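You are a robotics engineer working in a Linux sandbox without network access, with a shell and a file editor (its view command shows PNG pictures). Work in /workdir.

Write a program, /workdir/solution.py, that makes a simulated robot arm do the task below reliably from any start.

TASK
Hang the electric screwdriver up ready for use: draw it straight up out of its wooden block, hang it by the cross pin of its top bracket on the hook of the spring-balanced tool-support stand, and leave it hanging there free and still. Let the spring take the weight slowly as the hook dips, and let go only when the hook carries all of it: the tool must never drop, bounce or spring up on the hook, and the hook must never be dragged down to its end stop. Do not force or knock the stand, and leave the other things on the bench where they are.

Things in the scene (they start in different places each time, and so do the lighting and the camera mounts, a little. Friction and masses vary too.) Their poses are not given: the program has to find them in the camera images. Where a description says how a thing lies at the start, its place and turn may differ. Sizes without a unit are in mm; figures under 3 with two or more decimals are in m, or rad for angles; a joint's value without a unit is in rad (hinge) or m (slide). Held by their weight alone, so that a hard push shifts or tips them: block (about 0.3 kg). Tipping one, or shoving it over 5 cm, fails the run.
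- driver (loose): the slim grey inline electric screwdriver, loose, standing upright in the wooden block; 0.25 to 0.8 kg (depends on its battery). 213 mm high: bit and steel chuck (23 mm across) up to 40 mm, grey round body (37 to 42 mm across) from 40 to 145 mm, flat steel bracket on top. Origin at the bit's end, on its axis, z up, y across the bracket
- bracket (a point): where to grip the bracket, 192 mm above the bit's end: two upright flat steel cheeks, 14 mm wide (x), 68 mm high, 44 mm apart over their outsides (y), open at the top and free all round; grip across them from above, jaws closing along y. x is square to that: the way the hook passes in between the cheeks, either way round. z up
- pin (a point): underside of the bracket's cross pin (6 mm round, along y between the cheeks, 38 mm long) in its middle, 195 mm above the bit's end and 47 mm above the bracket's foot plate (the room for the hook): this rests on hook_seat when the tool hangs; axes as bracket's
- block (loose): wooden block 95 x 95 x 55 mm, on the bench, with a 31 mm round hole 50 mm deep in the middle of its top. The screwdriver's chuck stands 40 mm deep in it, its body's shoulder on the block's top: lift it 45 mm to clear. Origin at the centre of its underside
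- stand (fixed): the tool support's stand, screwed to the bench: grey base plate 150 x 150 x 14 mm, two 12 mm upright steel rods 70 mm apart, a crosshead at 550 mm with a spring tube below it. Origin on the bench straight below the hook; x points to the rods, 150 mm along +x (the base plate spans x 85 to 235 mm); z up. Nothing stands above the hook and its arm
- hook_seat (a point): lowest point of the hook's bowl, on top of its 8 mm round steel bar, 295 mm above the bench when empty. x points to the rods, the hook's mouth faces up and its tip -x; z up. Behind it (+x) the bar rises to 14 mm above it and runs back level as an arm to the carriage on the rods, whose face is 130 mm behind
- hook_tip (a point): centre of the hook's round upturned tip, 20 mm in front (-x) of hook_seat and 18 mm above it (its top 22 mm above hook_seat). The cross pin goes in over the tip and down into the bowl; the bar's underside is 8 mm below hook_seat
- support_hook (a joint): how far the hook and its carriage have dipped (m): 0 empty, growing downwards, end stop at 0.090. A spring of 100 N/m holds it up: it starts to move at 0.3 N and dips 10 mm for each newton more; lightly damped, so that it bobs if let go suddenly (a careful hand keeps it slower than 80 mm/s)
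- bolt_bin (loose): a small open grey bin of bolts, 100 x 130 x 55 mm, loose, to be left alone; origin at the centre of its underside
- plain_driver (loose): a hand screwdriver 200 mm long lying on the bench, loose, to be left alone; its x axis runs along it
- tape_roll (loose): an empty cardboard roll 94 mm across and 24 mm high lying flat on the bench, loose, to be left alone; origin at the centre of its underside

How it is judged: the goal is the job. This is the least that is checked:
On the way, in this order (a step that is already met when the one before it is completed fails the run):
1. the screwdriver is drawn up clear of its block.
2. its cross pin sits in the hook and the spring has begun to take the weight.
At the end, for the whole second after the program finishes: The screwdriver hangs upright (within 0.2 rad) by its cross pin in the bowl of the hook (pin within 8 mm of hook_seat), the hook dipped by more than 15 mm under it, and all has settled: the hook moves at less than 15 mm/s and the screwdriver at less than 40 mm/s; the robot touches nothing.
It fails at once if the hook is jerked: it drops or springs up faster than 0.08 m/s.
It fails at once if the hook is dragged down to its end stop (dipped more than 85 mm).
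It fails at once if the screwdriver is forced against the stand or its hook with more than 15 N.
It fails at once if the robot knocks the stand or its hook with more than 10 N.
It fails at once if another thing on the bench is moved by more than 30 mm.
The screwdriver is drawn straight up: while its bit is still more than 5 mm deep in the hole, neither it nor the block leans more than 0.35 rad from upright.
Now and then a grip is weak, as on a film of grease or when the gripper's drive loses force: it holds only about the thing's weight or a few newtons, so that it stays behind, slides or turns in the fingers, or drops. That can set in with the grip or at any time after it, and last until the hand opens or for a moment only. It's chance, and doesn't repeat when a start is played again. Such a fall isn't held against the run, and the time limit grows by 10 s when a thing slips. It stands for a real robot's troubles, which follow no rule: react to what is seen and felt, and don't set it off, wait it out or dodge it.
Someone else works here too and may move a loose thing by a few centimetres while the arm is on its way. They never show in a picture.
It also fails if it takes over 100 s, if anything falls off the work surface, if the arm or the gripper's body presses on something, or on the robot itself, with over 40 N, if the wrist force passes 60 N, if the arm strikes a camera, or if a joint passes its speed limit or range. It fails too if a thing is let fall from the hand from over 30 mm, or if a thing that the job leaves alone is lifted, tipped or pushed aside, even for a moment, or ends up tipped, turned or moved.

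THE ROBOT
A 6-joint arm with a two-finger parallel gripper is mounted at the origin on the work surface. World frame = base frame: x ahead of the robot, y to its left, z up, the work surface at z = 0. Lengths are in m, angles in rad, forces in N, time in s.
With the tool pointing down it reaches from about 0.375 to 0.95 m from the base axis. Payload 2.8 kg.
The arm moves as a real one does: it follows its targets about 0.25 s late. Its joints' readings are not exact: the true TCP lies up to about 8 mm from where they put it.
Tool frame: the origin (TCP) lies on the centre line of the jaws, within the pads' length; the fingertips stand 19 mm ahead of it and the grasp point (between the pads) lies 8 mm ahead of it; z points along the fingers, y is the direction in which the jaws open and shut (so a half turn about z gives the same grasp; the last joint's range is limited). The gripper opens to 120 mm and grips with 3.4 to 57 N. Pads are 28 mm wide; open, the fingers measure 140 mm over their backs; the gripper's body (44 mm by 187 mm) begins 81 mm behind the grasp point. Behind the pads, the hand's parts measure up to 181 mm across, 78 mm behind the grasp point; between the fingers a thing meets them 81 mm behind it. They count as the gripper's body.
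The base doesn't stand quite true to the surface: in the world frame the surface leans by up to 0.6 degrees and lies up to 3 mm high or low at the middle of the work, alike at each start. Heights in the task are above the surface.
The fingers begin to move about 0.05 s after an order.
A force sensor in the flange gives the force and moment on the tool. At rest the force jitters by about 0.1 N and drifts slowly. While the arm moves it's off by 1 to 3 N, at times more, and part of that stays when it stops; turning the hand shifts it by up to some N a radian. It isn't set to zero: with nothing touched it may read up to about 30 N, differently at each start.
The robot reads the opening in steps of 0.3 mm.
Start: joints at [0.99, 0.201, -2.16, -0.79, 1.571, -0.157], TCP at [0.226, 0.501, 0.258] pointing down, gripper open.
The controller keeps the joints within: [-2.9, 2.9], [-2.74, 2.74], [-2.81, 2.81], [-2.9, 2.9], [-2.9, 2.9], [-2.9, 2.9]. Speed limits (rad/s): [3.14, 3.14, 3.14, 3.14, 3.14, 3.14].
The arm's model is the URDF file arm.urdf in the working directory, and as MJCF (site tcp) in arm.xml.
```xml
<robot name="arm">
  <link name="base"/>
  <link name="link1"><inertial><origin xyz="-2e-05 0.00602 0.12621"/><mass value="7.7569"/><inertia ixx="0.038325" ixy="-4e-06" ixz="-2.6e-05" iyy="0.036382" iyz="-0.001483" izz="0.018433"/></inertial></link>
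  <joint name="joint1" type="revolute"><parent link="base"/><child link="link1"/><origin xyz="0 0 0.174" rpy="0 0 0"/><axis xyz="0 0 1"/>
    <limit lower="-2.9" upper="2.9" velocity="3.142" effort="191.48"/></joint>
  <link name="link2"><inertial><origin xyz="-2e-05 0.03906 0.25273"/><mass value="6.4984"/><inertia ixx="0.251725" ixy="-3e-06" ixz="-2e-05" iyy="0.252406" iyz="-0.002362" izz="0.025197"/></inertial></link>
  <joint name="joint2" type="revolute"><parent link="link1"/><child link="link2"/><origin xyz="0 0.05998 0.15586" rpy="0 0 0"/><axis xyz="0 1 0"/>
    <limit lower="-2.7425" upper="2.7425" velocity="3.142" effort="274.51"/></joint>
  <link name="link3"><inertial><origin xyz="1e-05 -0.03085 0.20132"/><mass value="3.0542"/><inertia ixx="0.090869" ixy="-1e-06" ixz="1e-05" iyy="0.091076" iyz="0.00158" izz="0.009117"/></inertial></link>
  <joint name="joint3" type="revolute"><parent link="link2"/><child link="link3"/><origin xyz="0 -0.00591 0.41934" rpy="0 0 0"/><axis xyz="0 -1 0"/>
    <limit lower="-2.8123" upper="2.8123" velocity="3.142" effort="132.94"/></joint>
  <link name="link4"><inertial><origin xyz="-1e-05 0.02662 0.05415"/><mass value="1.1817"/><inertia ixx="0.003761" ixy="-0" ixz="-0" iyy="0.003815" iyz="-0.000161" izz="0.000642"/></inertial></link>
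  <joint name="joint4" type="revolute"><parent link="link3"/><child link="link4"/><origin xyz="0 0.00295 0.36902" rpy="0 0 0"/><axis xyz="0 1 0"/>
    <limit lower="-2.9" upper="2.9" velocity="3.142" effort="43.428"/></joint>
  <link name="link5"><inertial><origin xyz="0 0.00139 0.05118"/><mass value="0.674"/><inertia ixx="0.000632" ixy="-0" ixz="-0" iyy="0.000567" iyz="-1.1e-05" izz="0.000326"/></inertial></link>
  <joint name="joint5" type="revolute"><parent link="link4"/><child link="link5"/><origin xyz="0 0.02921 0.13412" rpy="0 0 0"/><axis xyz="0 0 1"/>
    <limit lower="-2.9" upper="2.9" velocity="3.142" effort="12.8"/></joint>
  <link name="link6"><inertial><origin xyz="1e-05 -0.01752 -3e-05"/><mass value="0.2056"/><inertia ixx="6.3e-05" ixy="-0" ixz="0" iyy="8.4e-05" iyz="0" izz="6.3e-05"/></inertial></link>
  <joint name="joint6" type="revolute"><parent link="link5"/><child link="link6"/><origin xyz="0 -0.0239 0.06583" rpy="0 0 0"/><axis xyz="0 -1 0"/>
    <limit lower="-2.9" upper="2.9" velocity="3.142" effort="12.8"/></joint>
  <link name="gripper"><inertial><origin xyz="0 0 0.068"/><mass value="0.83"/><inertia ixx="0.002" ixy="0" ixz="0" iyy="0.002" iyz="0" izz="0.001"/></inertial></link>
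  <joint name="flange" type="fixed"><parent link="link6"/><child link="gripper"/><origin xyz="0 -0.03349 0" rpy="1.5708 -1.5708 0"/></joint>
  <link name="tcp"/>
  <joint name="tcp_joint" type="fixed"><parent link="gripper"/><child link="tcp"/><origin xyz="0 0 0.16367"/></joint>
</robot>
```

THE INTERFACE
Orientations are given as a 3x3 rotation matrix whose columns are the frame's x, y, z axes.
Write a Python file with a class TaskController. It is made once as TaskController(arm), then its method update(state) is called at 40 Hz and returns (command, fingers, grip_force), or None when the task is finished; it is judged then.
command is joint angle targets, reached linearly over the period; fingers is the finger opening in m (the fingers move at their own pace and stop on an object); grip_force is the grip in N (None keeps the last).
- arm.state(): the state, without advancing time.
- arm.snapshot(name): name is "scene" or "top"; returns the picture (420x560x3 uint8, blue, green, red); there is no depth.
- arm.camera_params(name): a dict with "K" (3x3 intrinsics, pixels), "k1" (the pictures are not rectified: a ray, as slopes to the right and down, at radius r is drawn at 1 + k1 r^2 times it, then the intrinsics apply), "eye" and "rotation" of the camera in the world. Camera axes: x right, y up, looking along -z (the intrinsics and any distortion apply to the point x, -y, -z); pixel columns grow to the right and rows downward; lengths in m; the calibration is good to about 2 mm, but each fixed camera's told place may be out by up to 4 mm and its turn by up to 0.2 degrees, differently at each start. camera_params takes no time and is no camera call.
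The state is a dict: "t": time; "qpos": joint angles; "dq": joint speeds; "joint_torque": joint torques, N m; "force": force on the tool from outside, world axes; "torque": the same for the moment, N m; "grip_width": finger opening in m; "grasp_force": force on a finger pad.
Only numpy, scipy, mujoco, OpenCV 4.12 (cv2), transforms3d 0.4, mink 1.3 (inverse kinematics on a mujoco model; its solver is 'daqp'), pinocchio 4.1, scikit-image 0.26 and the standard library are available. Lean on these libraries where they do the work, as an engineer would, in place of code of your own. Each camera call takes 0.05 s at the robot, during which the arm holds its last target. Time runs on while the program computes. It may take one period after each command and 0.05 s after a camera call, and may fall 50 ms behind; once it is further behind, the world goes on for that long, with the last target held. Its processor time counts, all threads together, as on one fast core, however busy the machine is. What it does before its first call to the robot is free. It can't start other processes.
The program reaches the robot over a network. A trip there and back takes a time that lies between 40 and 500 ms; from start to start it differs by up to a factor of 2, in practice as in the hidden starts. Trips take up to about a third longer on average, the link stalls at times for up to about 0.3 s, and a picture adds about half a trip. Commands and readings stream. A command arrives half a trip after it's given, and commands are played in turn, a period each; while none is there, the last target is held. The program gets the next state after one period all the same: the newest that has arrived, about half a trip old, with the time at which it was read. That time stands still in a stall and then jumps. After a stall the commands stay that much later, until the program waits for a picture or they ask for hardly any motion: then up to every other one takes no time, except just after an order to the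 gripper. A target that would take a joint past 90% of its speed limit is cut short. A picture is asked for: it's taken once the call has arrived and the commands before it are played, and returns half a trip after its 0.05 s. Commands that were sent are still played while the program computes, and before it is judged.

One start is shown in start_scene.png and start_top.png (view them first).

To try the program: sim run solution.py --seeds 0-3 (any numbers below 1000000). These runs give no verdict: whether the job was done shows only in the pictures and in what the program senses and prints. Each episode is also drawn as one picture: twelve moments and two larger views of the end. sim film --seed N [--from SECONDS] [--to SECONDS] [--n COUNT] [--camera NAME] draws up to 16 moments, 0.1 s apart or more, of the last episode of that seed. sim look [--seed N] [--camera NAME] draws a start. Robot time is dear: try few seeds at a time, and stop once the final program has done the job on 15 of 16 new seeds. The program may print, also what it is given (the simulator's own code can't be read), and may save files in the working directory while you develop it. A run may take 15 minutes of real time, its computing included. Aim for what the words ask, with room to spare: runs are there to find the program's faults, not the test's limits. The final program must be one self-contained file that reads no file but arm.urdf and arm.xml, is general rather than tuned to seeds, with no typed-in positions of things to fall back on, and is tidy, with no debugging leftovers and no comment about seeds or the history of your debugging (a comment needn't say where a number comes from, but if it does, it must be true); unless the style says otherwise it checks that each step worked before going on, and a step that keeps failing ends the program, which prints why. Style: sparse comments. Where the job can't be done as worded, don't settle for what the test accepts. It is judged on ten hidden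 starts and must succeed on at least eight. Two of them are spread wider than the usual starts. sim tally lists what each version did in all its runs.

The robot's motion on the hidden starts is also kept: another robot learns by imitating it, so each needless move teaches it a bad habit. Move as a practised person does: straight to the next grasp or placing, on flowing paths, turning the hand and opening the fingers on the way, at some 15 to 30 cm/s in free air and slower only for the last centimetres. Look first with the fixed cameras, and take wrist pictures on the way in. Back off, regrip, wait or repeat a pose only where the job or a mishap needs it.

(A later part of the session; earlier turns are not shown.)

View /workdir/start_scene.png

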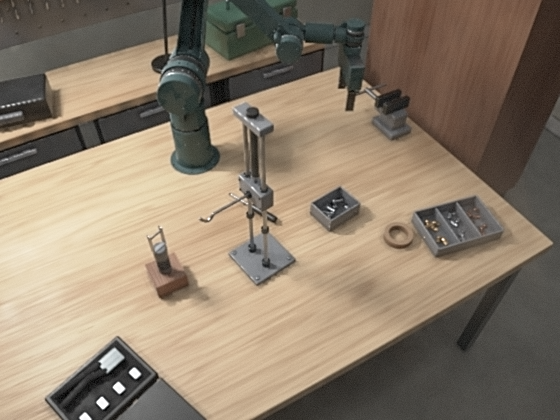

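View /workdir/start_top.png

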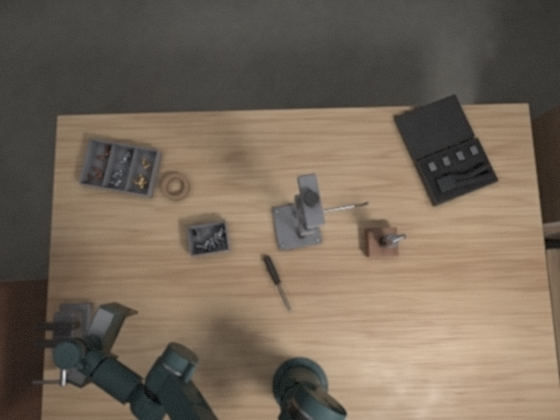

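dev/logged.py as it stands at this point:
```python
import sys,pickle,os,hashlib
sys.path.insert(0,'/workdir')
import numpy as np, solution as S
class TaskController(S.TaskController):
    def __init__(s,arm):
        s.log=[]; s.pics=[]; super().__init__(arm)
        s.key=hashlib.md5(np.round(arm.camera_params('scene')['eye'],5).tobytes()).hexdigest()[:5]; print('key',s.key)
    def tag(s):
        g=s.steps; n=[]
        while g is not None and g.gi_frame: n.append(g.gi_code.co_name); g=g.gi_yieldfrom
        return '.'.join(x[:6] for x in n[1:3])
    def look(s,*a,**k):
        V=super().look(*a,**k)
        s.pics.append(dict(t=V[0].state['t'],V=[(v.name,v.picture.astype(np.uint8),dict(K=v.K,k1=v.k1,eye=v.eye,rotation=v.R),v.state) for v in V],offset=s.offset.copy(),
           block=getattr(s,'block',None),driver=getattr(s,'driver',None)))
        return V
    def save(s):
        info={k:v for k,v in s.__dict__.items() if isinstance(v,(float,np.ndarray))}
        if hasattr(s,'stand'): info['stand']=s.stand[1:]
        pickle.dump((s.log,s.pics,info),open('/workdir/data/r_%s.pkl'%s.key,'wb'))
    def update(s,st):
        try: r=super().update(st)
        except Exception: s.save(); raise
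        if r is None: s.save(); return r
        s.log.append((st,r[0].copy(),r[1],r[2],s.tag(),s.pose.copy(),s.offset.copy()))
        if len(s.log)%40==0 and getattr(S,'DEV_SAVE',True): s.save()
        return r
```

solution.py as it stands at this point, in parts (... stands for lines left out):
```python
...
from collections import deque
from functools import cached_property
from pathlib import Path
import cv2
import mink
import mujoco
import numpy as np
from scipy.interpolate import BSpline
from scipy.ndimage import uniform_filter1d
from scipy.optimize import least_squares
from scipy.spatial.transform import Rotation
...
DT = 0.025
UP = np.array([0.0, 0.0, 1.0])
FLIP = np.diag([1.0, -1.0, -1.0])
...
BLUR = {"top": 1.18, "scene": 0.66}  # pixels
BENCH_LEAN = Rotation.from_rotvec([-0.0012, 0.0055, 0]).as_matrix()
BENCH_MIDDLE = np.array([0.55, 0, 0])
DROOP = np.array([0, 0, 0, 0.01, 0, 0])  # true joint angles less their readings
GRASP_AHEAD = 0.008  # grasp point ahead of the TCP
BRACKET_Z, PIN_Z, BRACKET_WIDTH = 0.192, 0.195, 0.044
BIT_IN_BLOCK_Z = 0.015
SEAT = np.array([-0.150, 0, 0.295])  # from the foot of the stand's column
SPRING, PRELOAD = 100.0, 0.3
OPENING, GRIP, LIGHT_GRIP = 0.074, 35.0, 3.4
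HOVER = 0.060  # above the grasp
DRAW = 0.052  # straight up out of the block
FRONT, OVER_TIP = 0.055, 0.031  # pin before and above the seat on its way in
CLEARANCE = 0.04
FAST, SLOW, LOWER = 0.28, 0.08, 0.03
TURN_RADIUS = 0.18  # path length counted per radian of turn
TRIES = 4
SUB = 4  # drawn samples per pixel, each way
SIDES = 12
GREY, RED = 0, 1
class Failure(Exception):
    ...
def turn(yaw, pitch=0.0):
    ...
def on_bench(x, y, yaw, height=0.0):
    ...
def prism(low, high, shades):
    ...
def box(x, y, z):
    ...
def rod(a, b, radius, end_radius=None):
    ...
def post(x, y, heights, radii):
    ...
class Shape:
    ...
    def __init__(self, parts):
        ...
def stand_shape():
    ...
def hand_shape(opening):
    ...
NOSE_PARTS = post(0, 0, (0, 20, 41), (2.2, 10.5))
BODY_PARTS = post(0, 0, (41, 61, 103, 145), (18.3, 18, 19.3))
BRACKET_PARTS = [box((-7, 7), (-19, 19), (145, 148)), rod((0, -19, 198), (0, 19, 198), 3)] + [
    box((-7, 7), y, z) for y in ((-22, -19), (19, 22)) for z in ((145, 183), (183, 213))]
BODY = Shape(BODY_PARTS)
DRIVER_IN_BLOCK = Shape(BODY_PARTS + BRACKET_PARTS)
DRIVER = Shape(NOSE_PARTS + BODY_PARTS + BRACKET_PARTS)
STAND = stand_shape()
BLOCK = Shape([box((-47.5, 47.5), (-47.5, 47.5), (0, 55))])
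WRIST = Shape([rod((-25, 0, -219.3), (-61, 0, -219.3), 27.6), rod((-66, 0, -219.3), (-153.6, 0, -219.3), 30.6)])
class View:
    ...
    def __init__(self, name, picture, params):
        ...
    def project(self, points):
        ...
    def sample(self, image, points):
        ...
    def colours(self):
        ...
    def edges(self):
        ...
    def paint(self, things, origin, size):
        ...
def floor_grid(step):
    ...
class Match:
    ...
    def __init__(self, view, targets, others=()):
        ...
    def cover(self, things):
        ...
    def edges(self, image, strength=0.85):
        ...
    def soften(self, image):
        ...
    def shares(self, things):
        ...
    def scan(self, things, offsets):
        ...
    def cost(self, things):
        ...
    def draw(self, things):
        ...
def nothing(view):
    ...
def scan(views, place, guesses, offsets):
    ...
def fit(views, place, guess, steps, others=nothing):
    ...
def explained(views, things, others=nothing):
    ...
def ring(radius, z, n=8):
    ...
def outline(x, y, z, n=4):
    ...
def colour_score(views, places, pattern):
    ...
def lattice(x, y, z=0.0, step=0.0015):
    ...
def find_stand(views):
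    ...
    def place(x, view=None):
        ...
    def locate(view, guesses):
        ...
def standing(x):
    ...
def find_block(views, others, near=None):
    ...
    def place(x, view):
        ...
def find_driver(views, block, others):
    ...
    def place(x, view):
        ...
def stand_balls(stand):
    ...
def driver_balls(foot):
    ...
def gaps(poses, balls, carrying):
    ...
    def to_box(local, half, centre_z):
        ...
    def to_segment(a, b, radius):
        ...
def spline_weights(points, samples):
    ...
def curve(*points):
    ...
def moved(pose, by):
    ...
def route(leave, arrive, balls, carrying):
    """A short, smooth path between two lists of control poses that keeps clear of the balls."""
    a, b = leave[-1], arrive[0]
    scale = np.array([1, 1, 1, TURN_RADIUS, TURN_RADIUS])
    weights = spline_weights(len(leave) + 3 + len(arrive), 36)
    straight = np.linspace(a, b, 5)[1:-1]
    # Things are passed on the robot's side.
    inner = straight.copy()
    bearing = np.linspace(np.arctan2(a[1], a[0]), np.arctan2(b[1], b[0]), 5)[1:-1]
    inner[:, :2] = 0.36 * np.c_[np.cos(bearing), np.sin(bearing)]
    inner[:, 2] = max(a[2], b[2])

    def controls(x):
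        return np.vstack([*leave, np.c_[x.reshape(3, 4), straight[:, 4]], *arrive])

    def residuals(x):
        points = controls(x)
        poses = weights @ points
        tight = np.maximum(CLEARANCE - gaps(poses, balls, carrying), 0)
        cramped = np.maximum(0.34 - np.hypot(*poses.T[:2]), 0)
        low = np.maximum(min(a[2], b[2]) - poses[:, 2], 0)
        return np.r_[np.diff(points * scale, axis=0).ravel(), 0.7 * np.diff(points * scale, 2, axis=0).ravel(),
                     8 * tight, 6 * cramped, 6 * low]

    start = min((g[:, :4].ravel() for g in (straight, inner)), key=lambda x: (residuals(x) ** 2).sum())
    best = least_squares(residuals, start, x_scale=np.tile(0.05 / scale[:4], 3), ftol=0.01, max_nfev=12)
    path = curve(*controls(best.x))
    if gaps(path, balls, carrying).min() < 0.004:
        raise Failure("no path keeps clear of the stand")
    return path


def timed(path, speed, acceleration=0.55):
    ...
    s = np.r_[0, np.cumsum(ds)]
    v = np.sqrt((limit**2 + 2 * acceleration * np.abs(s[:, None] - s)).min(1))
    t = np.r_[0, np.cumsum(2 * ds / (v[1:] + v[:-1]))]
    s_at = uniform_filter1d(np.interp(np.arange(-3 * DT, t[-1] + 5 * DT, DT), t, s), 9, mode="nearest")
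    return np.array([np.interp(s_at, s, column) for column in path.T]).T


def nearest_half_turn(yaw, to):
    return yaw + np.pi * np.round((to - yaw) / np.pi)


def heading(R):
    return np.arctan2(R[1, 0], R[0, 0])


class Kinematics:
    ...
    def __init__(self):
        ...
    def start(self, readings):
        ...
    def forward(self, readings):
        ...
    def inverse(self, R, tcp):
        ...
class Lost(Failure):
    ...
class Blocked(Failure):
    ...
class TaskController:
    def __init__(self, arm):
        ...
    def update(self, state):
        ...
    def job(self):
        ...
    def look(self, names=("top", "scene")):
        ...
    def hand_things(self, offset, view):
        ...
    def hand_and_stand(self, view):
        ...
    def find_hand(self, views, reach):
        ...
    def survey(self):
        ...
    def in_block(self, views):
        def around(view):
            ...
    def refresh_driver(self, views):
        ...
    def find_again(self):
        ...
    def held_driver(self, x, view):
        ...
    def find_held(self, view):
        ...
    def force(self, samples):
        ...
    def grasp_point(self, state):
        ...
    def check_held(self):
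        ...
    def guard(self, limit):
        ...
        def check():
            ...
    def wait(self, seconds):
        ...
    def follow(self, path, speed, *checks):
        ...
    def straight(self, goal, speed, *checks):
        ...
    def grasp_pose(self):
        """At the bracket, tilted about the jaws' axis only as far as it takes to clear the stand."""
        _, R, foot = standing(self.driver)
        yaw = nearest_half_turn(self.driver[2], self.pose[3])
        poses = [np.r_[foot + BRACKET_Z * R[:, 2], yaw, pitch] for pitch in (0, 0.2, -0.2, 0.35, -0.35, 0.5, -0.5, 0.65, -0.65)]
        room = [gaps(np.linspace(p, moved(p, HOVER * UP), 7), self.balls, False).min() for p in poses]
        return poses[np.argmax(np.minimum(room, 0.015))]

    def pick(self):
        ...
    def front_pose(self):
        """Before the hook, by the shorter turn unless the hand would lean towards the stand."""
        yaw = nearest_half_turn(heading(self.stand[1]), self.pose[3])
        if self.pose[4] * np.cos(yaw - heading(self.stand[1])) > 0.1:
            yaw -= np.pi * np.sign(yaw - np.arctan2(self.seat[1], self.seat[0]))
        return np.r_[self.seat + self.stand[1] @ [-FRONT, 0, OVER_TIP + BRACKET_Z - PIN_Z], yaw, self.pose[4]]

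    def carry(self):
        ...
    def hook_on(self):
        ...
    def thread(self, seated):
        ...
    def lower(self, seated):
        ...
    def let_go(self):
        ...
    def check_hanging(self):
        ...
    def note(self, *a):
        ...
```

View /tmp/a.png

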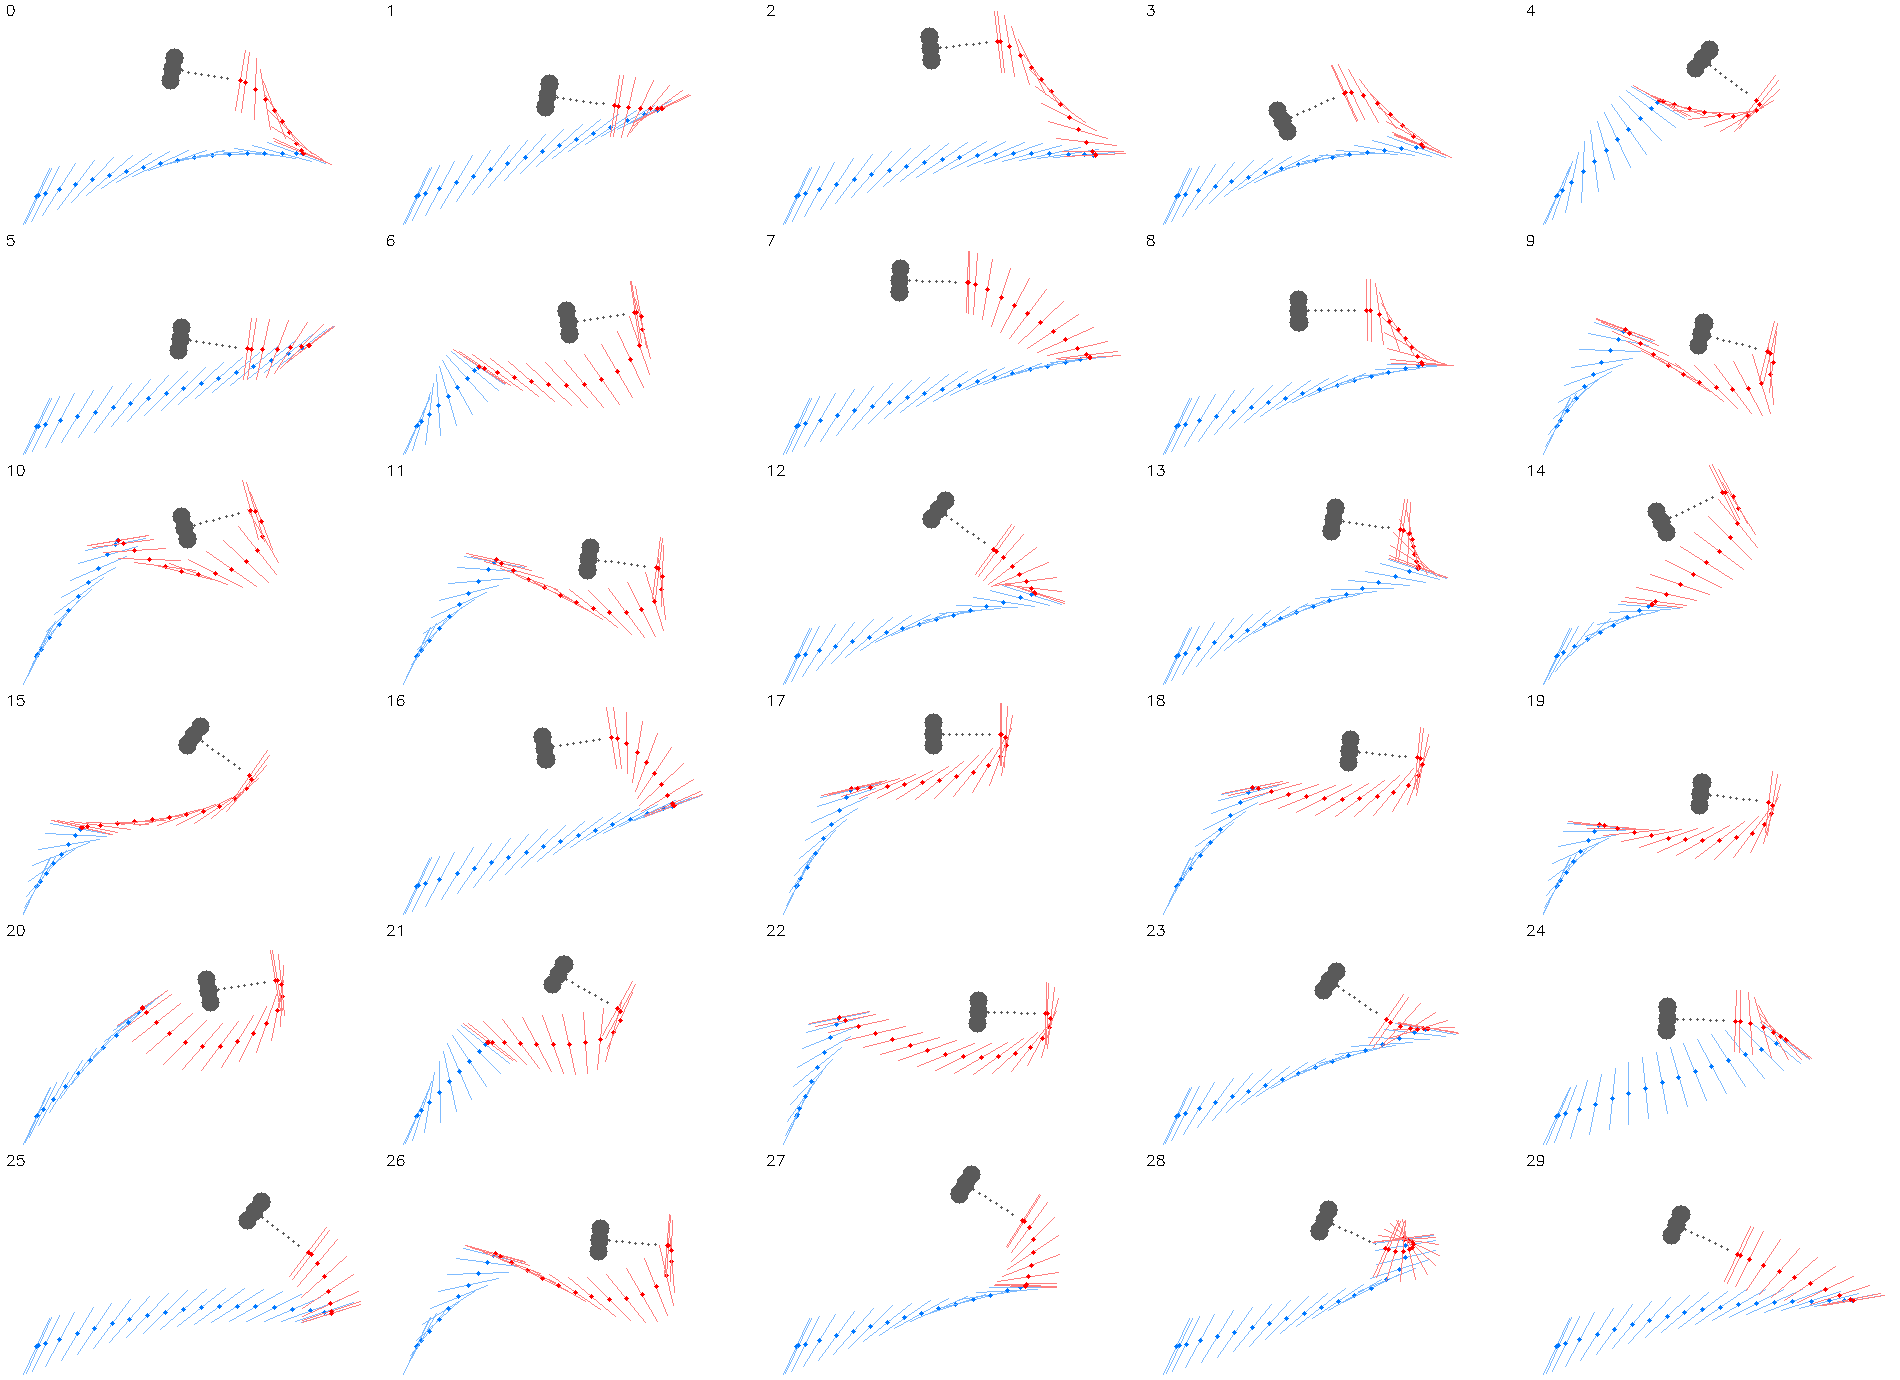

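```bash
cd /workdir; python3 - <<'E'
s=open('solution.py').read()
s=s.replace('''def nearest_half_turn(yaw, to):
    return yaw + np.pi * np.round((to - yaw) / np.pi)
''','''def hand_yaw(yaw, place, present):
    """Of yaw and its half turns, the one nearest the present yaw that the last joint allows at that place."""
    bearing = np.arctan2(place[1], place[0]) - 0.15
    return yaw + np.pi * np.round((np.clip(present, bearing - 0.95, bearing + 0.95) - yaw) / np.pi)
''')
s=s.replace("nearest_half_turn(self.driver[2], self.pose[3])","hand_yaw(self.driver[2], foot, self.pose[3])").replace("nearest_half_turn(heading(self.stand[1]), self.pose[3])","hand_yaw(heading(self.stand[1]), self.seat, self.pose[3])")
s=s.replace("0.34 - np.hypot","0.37 - np.hypot").replace("6 * cramped","4 * cramped").replace("= 0.36 * np.c_","= 0.37 * np.c_")
open('solution.py','w').write(s)
E
(cd dev; python3 t7.py | awk '{print}' | cut -c1-150 | sed -n '2p;4,6p;10p;25p;29p'); sim run dev/logged.py --seeds 0-1
```

```text
1 [ 0.49 -0.25  0.21  0.44  0.  ] 1.42 gap 0.042 0.017 T 3.65 1.75 cpu 0.03 0.04 q3 -2.55 q6 -1.8 -0.2 dq 1.1 z 0.29 0.33
3 [ 0.37 -0.25  0.21 -0.38  0.  ] -1.15 gap 0.034 0.017 T 3.725 2.025 cpu 0.06 0.04 q3 -2.62 q6 -0.4 1.0 dq 1.2 z 0.29 0.33
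4 [0.51 0.18 0.21 2.62 0.  ] 0.93 gap 0.082 0.017 T 2.6 2.575 cpu 0.03 0.07 q3 -2.29 q6 -2.4 -0.2 dq 1.3 z 0.29 0.34
5 [ 0.47 -0.33  0.21  0.65  0.  ] 1.43 gap 0.034 0.017 T 3.925 1.75 cpu 0.05 0.03 q3 -2.55 q6 -1.9 -0.1 dq 0.8 z 0.3 0.33
9 [ 0.52  0.29  0.21 -0.36  0.  ] -1.82 gap 0.042 0.017 T 2.45 3.225 cpu 0.03 0.07 q3 -2.47 q6 -0.2 1.3 dq 1.4 z 0.29 0.33
24 [ 0.45 -0.2   0.21 -0.64  0.  ] -1.61 gap 0.067 0.017 T 3.65 1.775 cpu 0.04 0.03 q3 -2.55 q6 -0.2 1.3 dq 1.6 z 0.3 0.33
28 [ 0.55 -0.19  0.21  0.13  0.65] -1.99 gap 0.033 0.016 T 3.925 2.3 cpu 0.07 0.05 q3 -2.41 q6 -0.7 1.3 dq 1.4 z 0.31 0.33
seed 0: ran (24.97 s, 1.02 s of it while the program computed)
  peaks (forces smoothed over 0.04 s; joint_speed as a share of its limit): {'wrist_N': 7.31, 'joint_speed': 0.32}
  printed:
    key 9cef6
    9.9 held [0.0002 0.0042 0.0063] [-0.0021  0.0007  0.0015] 5.8229
    14.1 lowered -0.0502 0.1947
seed 1: ran (27.49 s, 0.99 s of it while the program computed)
  peaks (forces smoothed over 0.04 s; joint_speed as a share of its limit): {'wrist_N': 9.11, 'joint_speed': 0.38}
  printed:
    key 7fe87
    11.16 held [-0.0044  0.0033  0.006 ] [ 0.0007  0.0039 -0.0008] 7.3706
    16.31 lowered -0.07 0.1637
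seed 0 drawn, picture: /workdir/pics/film_34_0.png
seed 1 drawn, picture: /workdir/pics/film_34_1.png
2 run
```

```bash
cd /workdir; python3 dev/plot.py data/r_9cef6.pkl 5 30; cp /tmp/a.png /tmp/b.png; python3 dev/plot.py data/r_7fe87.pkl 5 30; python3 - <<'E'
import pickle,numpy as np
for k in ('9cef6','7fe87'):
    log=pickle.load(open('data/r_%s.pkl'%k,'rb'))[0]
    L=[l for l in log if l[4].startswith('let_go')]
    w0=L[0][0]['grip_width']; print(w0)
    for i in range(0,290,20): print(round((L[i][2]-w0)*1000,2),[round(l[0]['grasp_force'],2) for l in L[i+6:i+26:2]],L[i+22][0]['grip_width'])
E
```

View /tmp/b.png

View /tmp/a.png

View /workdir/pics/film_34_1.png

```text
0.043688
-0.9 [34.95, 34.95, 34.95, 34.95, 34.95, 34.95, 34.95, 34.95, 34.95, 34.95] 0.043688
-0.6 [34.95, 34.95, 31.85, 31.7, 31.7, 31.7, 31.7, 31.7, 31.7, 31.69] 0.043942
-0.4 [31.69, 31.67, 25.55, 25.24, 25.23, 25.23, 25.24, 25.24, 25.24, 25.24] 0.043942
-0.3 [25.24, 25.24, 22.25, 22.09, 22.08, 22.08, 22.08, 22.08, 22.08, 22.08] 0.043942
-0.25 [22.08, 22.08, 20.61, 20.52, 20.52, 20.52, 20.52, 20.52, 20.52, 20.52] 0.043942
-0.2 [20.52, 20.52, 20.52, 19.12, 18.98, 18.98, 18.97, 18.98, 18.98, 18.98] 0.043942
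-0.15 [18.98, 18.98, 18.98, 17.6, 17.46, 17.45, 17.45, 17.45, 17.45, 17.45] 0.043942
-0.1 [17.45, 17.45, 17.45, 16.04, 15.95, 15.94, 15.94, 15.94, 15.94, 15.94] 0.043942
-0.05 [15.94, 15.94, 15.94, 14.62, 14.47, 14.46, 14.46, 14.46, 14.46, 14.46] 0.043942
0.0 [14.46, 14.46, 14.46, 13.17, 13.01, 13.0, 13.0, 13.0, 13.0, 13.0] 0.043942
0.05 [13.0, 13.0, 13.0, 11.75, 11.59, 11.58, 11.57, 11.57, 11.57, 11.57] 0.043942
0.1 [11.57, 11.57, 11.57, 10.37, 10.2, 10.18, 10.18, 10.18, 10.18, 10.18] 0.043942
0.15 [10.18, 10.18, 10.18, 9.02, 8.85, 8.83, 8.83, 8.83, 8.83, 8.83] 0.043942
0.2 [8.83, 8.83, 8.83, 7.73, 7.54, 7.52, 7.53, 7.52, 7.52, 7.52] 0.043942
0.3 [7.52, 7.52, 7.52, 5.5, 5.04, 4.86, 4.72, 4.71, 4.74, 4.75] 0.044196
0.043688
-0.9 [34.98, 34.98, 34.98, 34.98, 34.98, 34.98, 34.98, 34.98, 34.98, 34.98] 0.043688
-0.6 [34.98, 34.98, 34.98, 33.66, 31.88, 31.81, 31.8, 31.8, 31.8, 31.81] 0.043942
-0.4 [31.8, 31.8, 31.81, 29.24, 25.79, 25.52, 25.51, 25.51, 25.51, 25.51] 0.043942
-0.3 [25.51, 25.51, 25.51, 25.51, 22.53, 22.44, 22.43, 22.43, 22.43, 22.43] 0.043942
-0.25 [22.43, 22.43, 22.43, 21.86, 21.0, 20.92, 20.92, 20.92, 20.92, 20.92] 0.043942
-0.2 [20.92, 20.92, 20.92, 20.92, 19.5, 19.42, 19.41, 19.41, 19.41, 19.41] 0.043942
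-0.15 [19.41, 19.41, 19.41, 19.41, 18.07, 17.94, 17.93, 17.93, 17.93, 17.93] 0.043942
-0.1 [17.93, 17.93, 17.93, 17.4, 16.52, 16.46, 16.46, 16.46, 16.46, 16.46] 0.043942
-0.05 [16.46, 16.46, 16.46, 15.95, 15.25, 15.02, 15.01, 15.01, 15.01, 15.01] 0.043942
0.0 [15.01, 15.01, 15.01, 15.01, 13.65, 13.59, 13.58, 13.58, 13.58, 13.58] 0.043942
0.05 [13.58, 13.58, 13.58, 13.12, 12.25, 12.2, 12.18, 12.18, 12.18, 12.18] 0.043942
0.1 [12.18, 12.18, 12.18, 11.74, 10.98, 10.82, 10.81, 10.81, 10.81, 10.81] 0.043942
0.15 [10.81, 10.81, 10.81, 10.81, 9.55, 9.48, 9.47, 9.47, 9.47, 9.47] 0.043942
0.2 [9.47, 9.47, 9.47, 9.47, 8.35, 8.18, 8.17, 8.17, 8.17, 8.17] 0.044196
0.3 [8.17, 8.17, 8.17, 8.17, 5.97, 5.72, 5.7, 5.7, 5.7, 5.7] 0.044196
```

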